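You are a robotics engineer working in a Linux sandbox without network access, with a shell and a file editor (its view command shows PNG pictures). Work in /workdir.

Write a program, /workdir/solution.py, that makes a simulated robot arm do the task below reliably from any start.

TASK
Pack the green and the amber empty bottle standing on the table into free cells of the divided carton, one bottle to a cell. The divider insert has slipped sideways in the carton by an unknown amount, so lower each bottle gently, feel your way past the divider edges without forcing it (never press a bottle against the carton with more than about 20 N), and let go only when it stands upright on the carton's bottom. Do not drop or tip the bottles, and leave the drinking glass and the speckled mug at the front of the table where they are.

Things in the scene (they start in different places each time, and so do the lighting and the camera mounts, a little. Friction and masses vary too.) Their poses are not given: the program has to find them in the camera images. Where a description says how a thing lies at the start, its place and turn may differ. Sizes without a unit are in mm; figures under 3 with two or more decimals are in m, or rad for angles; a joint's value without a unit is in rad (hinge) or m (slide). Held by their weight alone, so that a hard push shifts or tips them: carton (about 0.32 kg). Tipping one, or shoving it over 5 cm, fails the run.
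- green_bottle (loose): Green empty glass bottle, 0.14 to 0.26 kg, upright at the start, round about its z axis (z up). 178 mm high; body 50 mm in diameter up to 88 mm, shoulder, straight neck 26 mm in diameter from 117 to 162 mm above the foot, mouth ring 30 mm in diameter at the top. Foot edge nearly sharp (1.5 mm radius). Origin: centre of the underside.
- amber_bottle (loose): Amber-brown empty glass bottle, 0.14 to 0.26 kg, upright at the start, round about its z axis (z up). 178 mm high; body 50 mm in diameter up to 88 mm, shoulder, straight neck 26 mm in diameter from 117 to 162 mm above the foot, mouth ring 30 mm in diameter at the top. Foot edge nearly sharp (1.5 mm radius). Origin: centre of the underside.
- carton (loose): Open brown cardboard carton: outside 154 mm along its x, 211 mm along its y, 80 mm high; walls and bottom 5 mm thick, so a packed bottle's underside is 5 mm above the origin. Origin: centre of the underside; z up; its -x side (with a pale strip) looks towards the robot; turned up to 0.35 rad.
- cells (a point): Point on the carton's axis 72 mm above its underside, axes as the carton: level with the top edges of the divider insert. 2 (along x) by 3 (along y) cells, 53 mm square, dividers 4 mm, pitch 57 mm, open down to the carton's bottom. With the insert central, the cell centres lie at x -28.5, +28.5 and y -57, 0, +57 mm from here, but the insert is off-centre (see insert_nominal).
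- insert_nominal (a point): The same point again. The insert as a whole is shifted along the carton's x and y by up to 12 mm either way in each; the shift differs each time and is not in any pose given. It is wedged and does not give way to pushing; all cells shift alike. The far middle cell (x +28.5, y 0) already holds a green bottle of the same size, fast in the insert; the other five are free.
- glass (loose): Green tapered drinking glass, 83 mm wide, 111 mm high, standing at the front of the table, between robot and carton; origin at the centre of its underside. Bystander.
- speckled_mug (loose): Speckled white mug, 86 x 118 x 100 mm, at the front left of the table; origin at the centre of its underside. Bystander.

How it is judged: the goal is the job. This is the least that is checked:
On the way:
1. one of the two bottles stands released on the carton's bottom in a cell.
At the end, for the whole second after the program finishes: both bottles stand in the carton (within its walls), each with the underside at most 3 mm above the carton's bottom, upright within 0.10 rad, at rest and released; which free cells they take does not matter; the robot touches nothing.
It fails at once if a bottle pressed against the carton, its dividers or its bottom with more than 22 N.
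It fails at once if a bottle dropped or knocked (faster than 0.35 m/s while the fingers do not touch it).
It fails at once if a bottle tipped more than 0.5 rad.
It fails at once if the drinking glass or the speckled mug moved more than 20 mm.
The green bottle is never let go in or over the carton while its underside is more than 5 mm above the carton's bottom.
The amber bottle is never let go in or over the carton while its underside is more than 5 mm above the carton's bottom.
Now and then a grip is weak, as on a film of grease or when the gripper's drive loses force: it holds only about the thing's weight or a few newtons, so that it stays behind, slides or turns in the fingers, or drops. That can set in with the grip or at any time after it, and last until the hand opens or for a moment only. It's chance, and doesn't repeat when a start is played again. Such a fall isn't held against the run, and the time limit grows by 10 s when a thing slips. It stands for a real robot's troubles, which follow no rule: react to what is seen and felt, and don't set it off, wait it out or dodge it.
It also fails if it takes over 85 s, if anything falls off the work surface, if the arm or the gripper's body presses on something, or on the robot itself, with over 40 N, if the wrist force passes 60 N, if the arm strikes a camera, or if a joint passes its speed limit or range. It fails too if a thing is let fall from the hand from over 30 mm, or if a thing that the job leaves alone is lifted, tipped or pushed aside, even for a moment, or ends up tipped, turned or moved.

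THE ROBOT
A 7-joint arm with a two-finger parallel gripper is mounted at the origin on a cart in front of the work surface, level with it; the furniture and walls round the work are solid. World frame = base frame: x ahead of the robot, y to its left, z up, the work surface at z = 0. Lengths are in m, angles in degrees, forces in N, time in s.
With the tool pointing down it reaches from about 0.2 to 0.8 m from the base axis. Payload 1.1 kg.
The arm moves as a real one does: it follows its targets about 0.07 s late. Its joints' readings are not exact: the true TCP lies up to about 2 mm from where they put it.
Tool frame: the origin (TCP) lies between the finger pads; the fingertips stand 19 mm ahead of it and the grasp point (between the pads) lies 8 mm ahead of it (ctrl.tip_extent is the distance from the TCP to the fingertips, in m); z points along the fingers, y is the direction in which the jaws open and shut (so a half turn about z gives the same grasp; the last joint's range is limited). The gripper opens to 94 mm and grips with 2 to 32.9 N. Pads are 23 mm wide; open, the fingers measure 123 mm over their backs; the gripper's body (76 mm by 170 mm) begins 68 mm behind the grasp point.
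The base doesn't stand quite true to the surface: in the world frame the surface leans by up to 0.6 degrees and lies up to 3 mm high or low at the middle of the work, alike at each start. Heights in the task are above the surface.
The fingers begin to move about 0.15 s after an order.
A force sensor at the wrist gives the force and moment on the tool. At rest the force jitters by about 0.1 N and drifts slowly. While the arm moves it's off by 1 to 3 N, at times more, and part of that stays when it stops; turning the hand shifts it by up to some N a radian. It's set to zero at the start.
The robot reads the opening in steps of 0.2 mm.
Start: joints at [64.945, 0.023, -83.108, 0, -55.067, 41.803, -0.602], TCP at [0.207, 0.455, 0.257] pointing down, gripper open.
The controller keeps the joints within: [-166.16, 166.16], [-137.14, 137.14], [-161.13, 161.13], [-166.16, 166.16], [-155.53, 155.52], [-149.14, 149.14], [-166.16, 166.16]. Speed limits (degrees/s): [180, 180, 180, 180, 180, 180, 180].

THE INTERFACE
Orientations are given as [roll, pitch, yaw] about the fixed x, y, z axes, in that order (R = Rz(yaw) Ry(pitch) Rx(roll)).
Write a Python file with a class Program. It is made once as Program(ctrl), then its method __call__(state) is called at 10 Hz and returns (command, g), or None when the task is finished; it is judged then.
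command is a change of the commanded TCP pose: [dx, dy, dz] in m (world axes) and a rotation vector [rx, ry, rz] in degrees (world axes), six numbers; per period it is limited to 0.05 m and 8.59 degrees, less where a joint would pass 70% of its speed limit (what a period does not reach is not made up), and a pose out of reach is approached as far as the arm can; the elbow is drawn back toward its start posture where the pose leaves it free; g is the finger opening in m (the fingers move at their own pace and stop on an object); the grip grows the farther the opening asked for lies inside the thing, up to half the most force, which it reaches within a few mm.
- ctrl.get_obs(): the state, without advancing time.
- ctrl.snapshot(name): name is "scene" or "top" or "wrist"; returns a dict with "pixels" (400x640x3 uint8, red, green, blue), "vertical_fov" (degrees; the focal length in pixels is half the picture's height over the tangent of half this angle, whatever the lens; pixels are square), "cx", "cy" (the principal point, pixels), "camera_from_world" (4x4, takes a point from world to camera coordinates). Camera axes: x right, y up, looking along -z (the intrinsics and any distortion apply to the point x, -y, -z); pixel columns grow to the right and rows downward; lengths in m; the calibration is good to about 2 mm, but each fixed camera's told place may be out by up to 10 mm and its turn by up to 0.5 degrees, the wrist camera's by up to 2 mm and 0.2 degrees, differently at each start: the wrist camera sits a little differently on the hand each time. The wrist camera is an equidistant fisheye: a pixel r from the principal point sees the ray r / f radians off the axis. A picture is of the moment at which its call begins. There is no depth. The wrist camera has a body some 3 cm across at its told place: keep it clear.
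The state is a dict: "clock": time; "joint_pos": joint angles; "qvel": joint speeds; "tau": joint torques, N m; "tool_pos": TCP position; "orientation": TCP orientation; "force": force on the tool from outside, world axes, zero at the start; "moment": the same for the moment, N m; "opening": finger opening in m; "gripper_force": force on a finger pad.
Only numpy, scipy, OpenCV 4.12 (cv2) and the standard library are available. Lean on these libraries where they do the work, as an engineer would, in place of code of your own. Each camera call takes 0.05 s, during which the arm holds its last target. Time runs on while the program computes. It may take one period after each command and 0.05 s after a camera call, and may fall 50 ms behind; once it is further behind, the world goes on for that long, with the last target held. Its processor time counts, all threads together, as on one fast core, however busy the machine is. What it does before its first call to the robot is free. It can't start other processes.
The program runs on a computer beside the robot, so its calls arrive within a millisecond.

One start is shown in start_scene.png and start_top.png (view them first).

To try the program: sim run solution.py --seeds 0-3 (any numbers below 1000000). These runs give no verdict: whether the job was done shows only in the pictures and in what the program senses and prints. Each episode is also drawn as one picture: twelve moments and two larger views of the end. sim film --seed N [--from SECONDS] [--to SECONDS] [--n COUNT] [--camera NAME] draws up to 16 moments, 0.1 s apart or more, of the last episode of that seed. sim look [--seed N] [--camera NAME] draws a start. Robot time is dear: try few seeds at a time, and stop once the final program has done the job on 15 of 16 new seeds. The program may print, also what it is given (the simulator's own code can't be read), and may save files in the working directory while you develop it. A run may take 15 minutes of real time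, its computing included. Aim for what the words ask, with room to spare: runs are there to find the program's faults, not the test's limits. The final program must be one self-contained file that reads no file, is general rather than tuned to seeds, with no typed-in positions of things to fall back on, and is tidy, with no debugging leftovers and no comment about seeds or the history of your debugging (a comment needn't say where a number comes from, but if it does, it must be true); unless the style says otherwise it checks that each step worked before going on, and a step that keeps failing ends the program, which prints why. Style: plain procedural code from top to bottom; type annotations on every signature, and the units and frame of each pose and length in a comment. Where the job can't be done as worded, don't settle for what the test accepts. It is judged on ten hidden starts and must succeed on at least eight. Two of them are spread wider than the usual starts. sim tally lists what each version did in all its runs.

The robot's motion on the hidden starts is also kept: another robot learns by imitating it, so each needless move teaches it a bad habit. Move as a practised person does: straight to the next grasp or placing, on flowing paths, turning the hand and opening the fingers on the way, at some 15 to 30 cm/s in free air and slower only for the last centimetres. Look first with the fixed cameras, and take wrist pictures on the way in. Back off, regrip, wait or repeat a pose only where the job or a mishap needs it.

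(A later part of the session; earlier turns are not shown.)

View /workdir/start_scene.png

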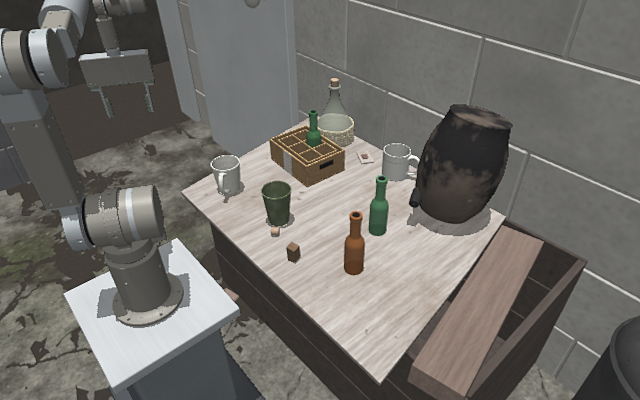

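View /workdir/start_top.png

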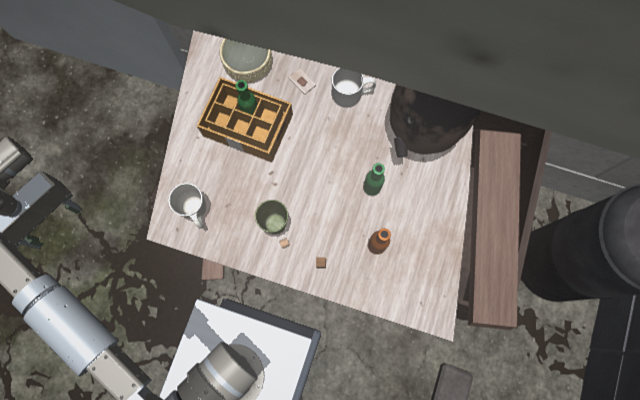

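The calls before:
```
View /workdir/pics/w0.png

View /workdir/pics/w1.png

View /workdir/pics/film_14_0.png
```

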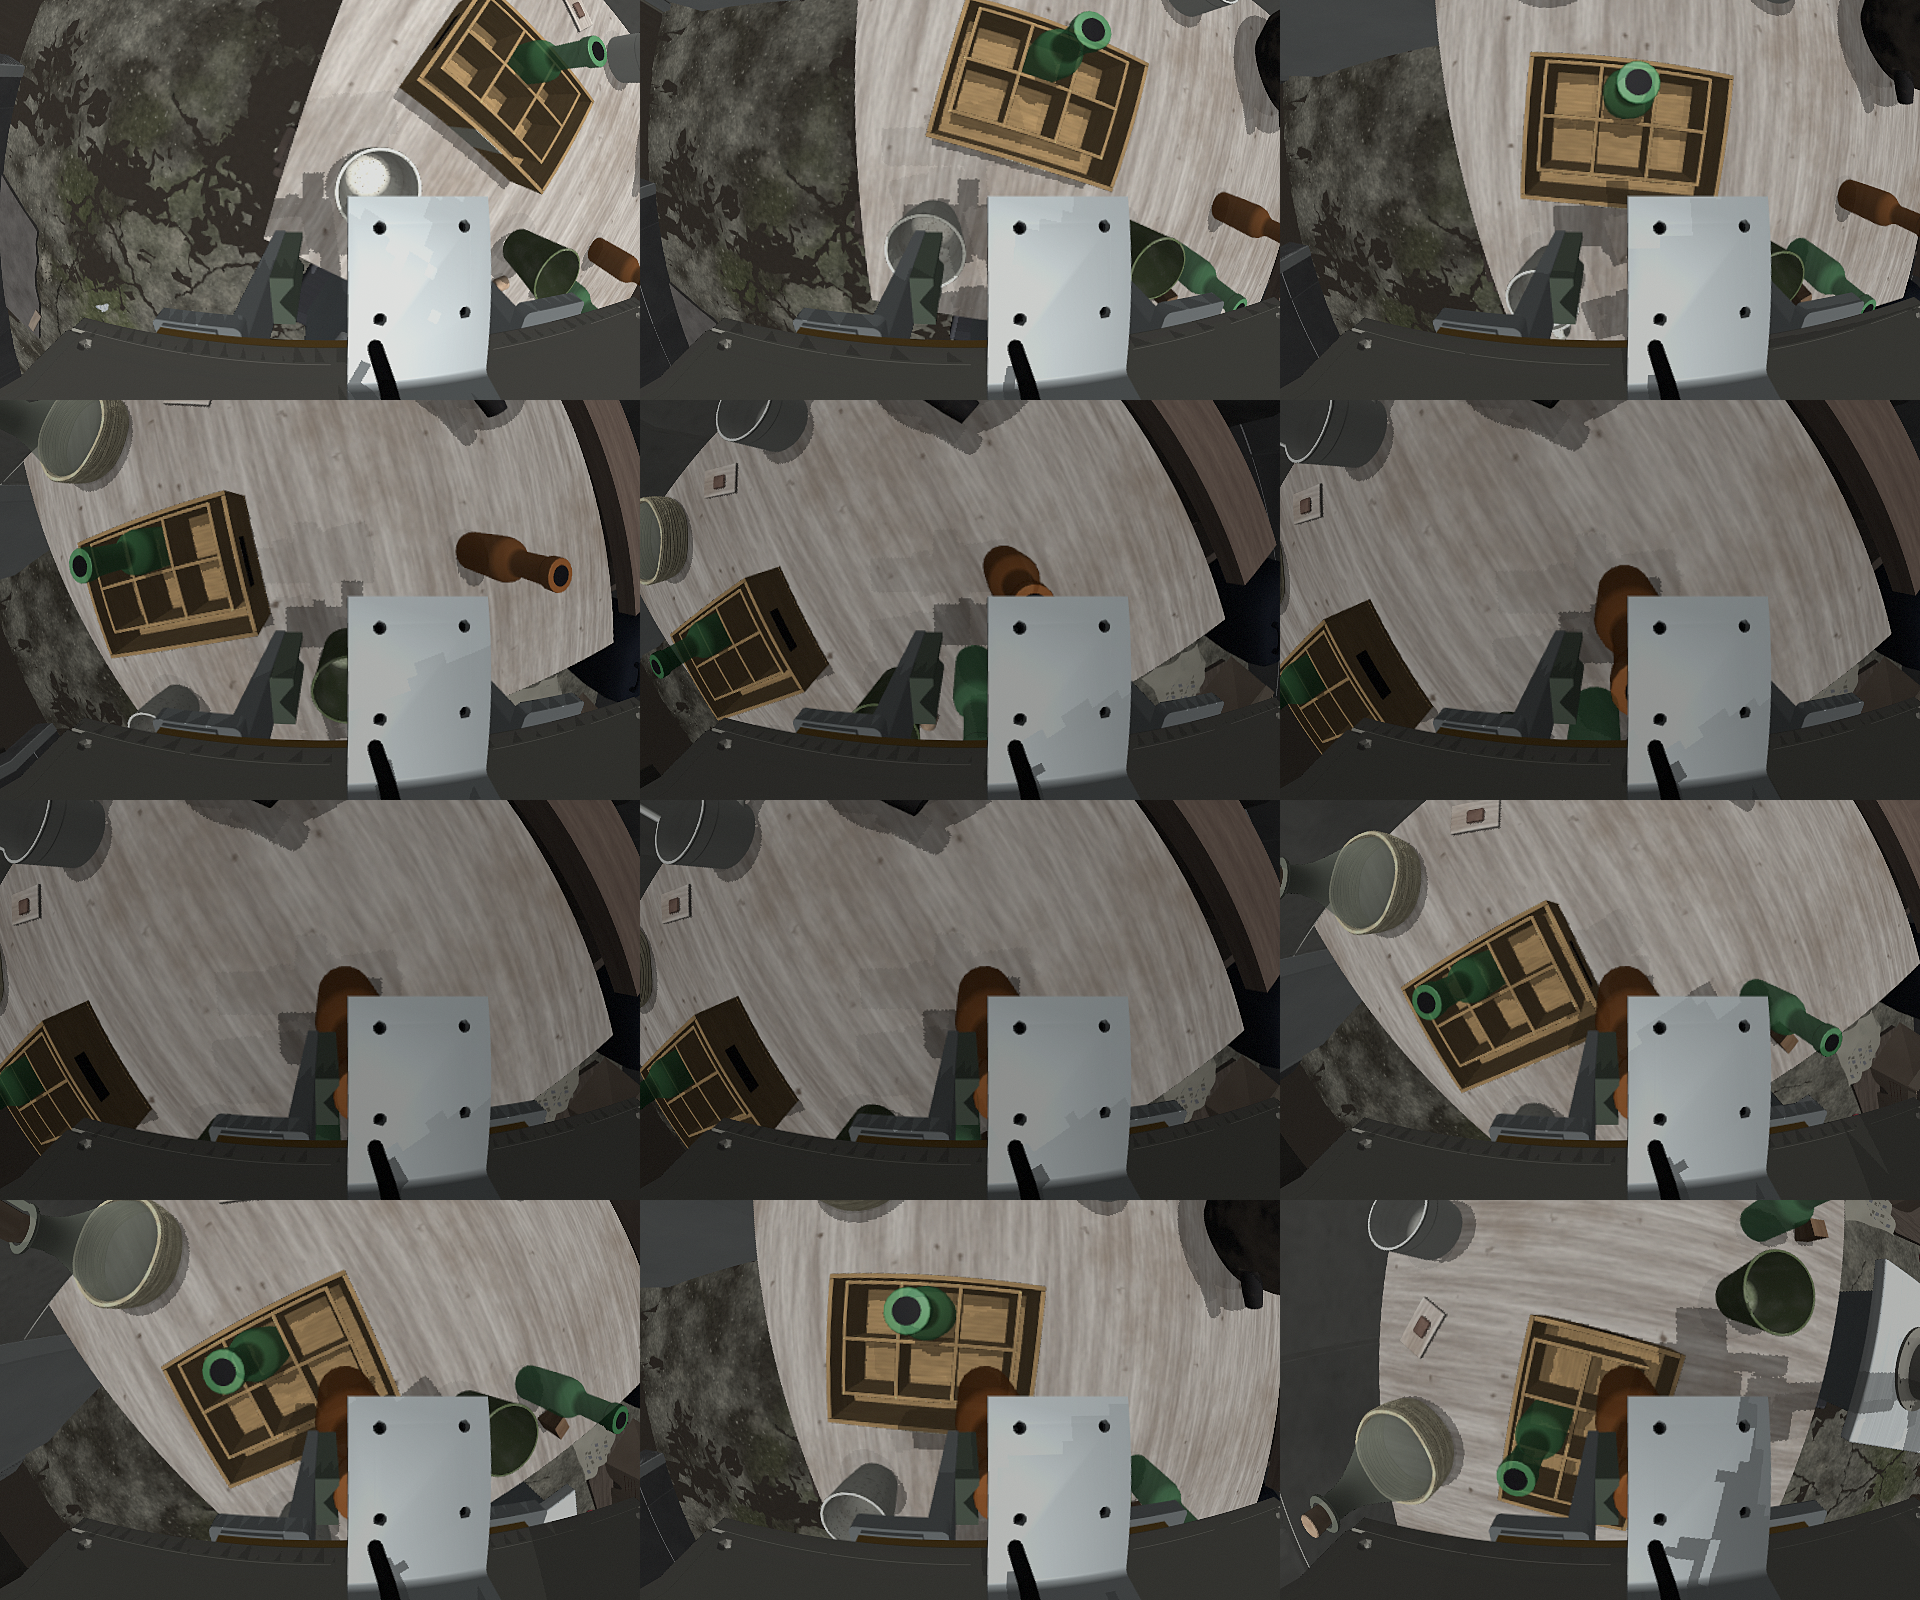

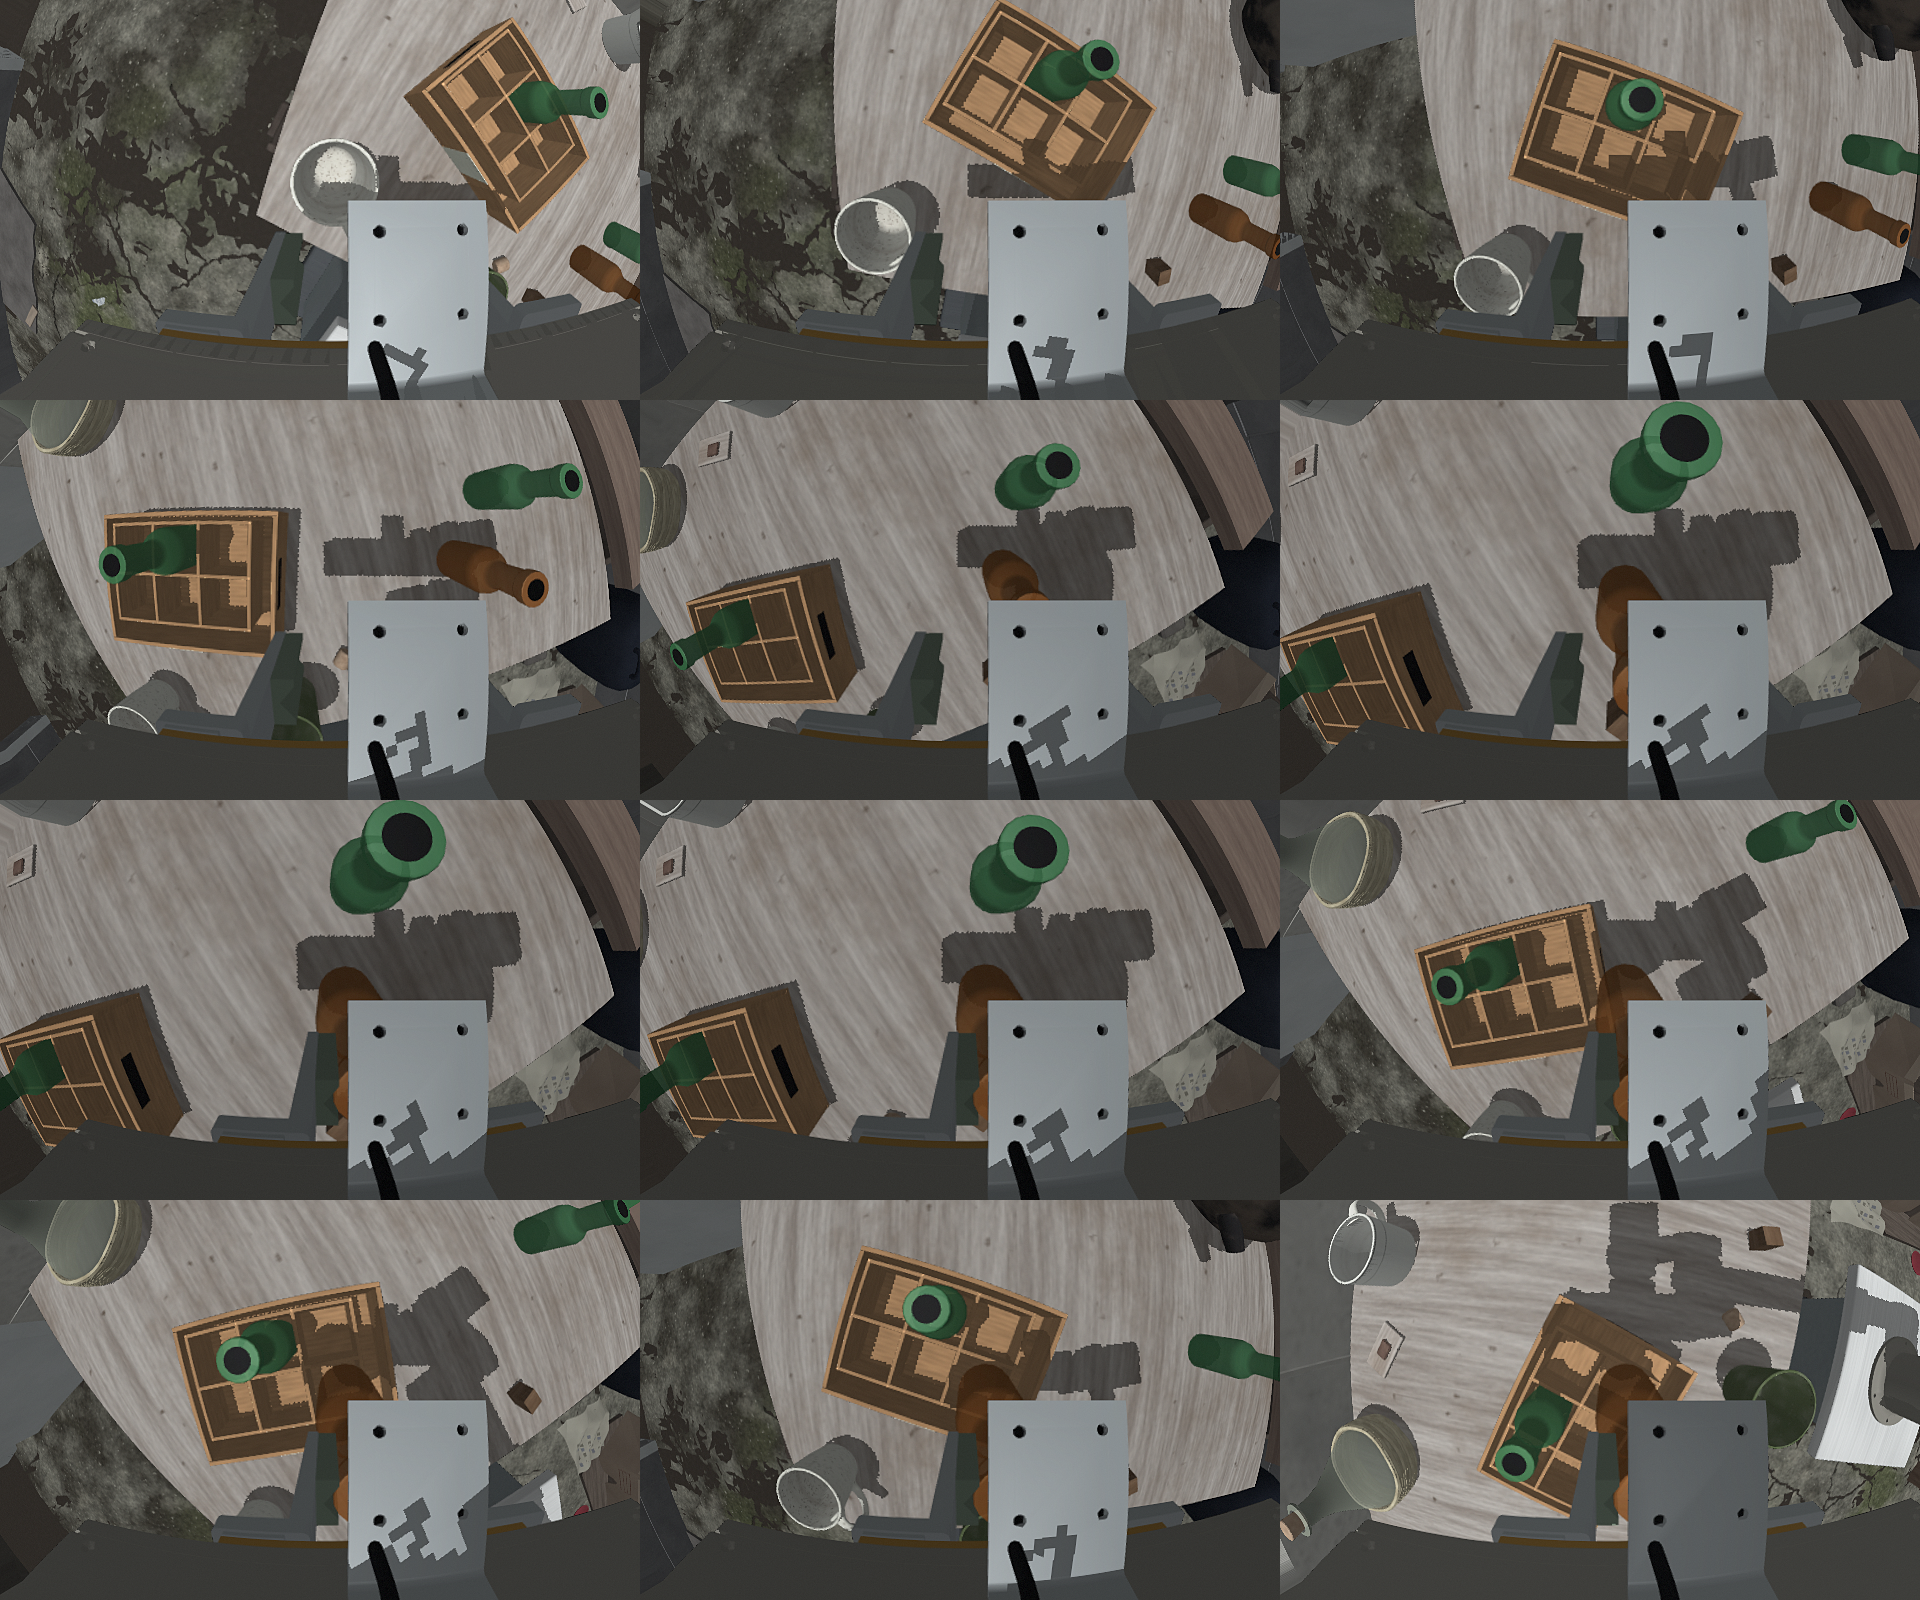

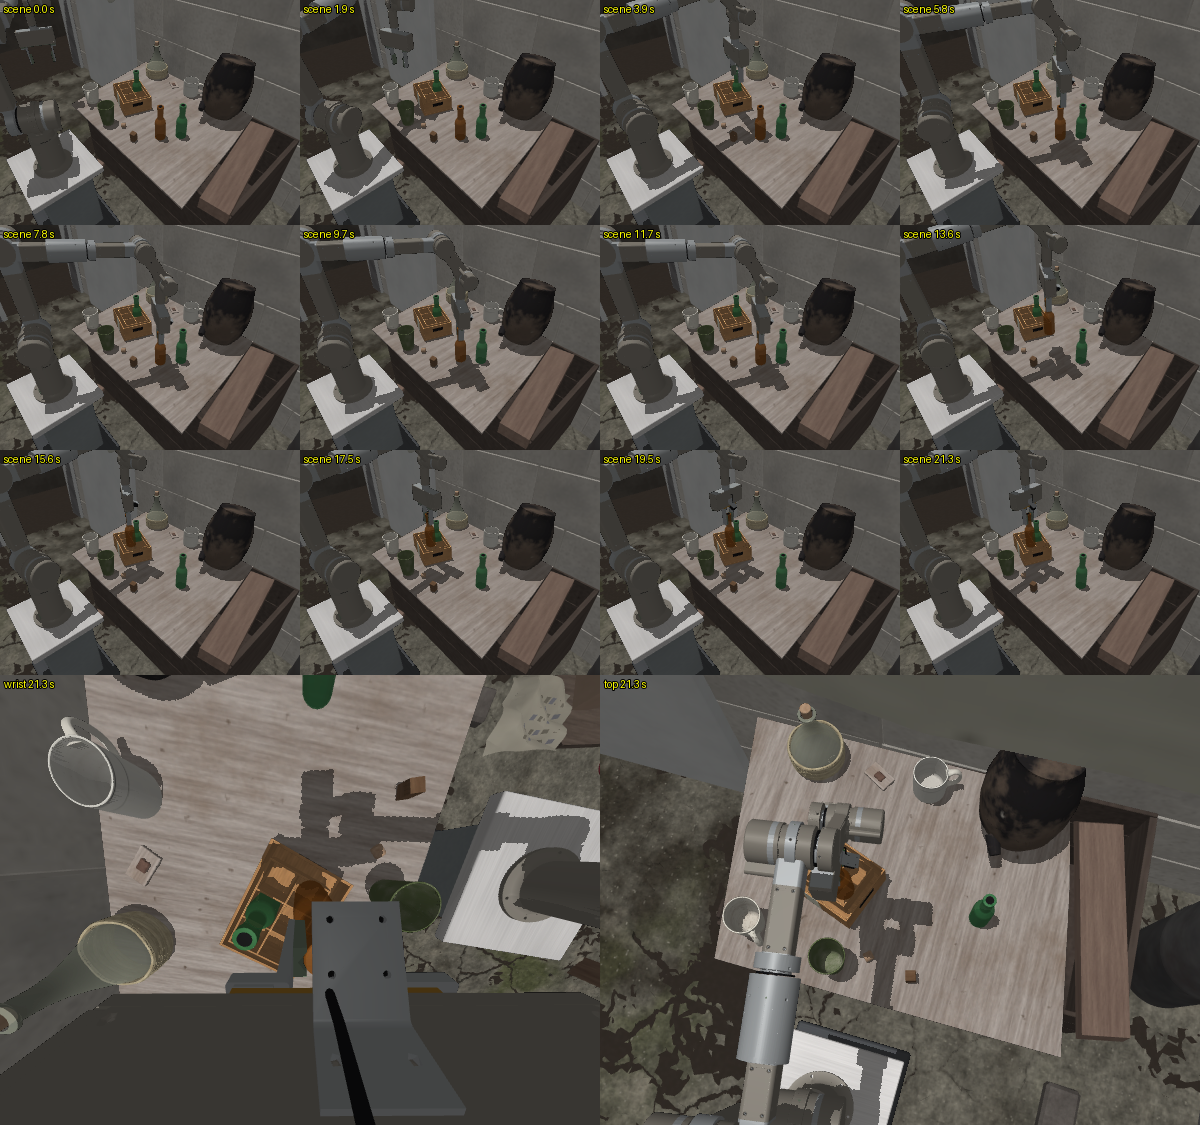

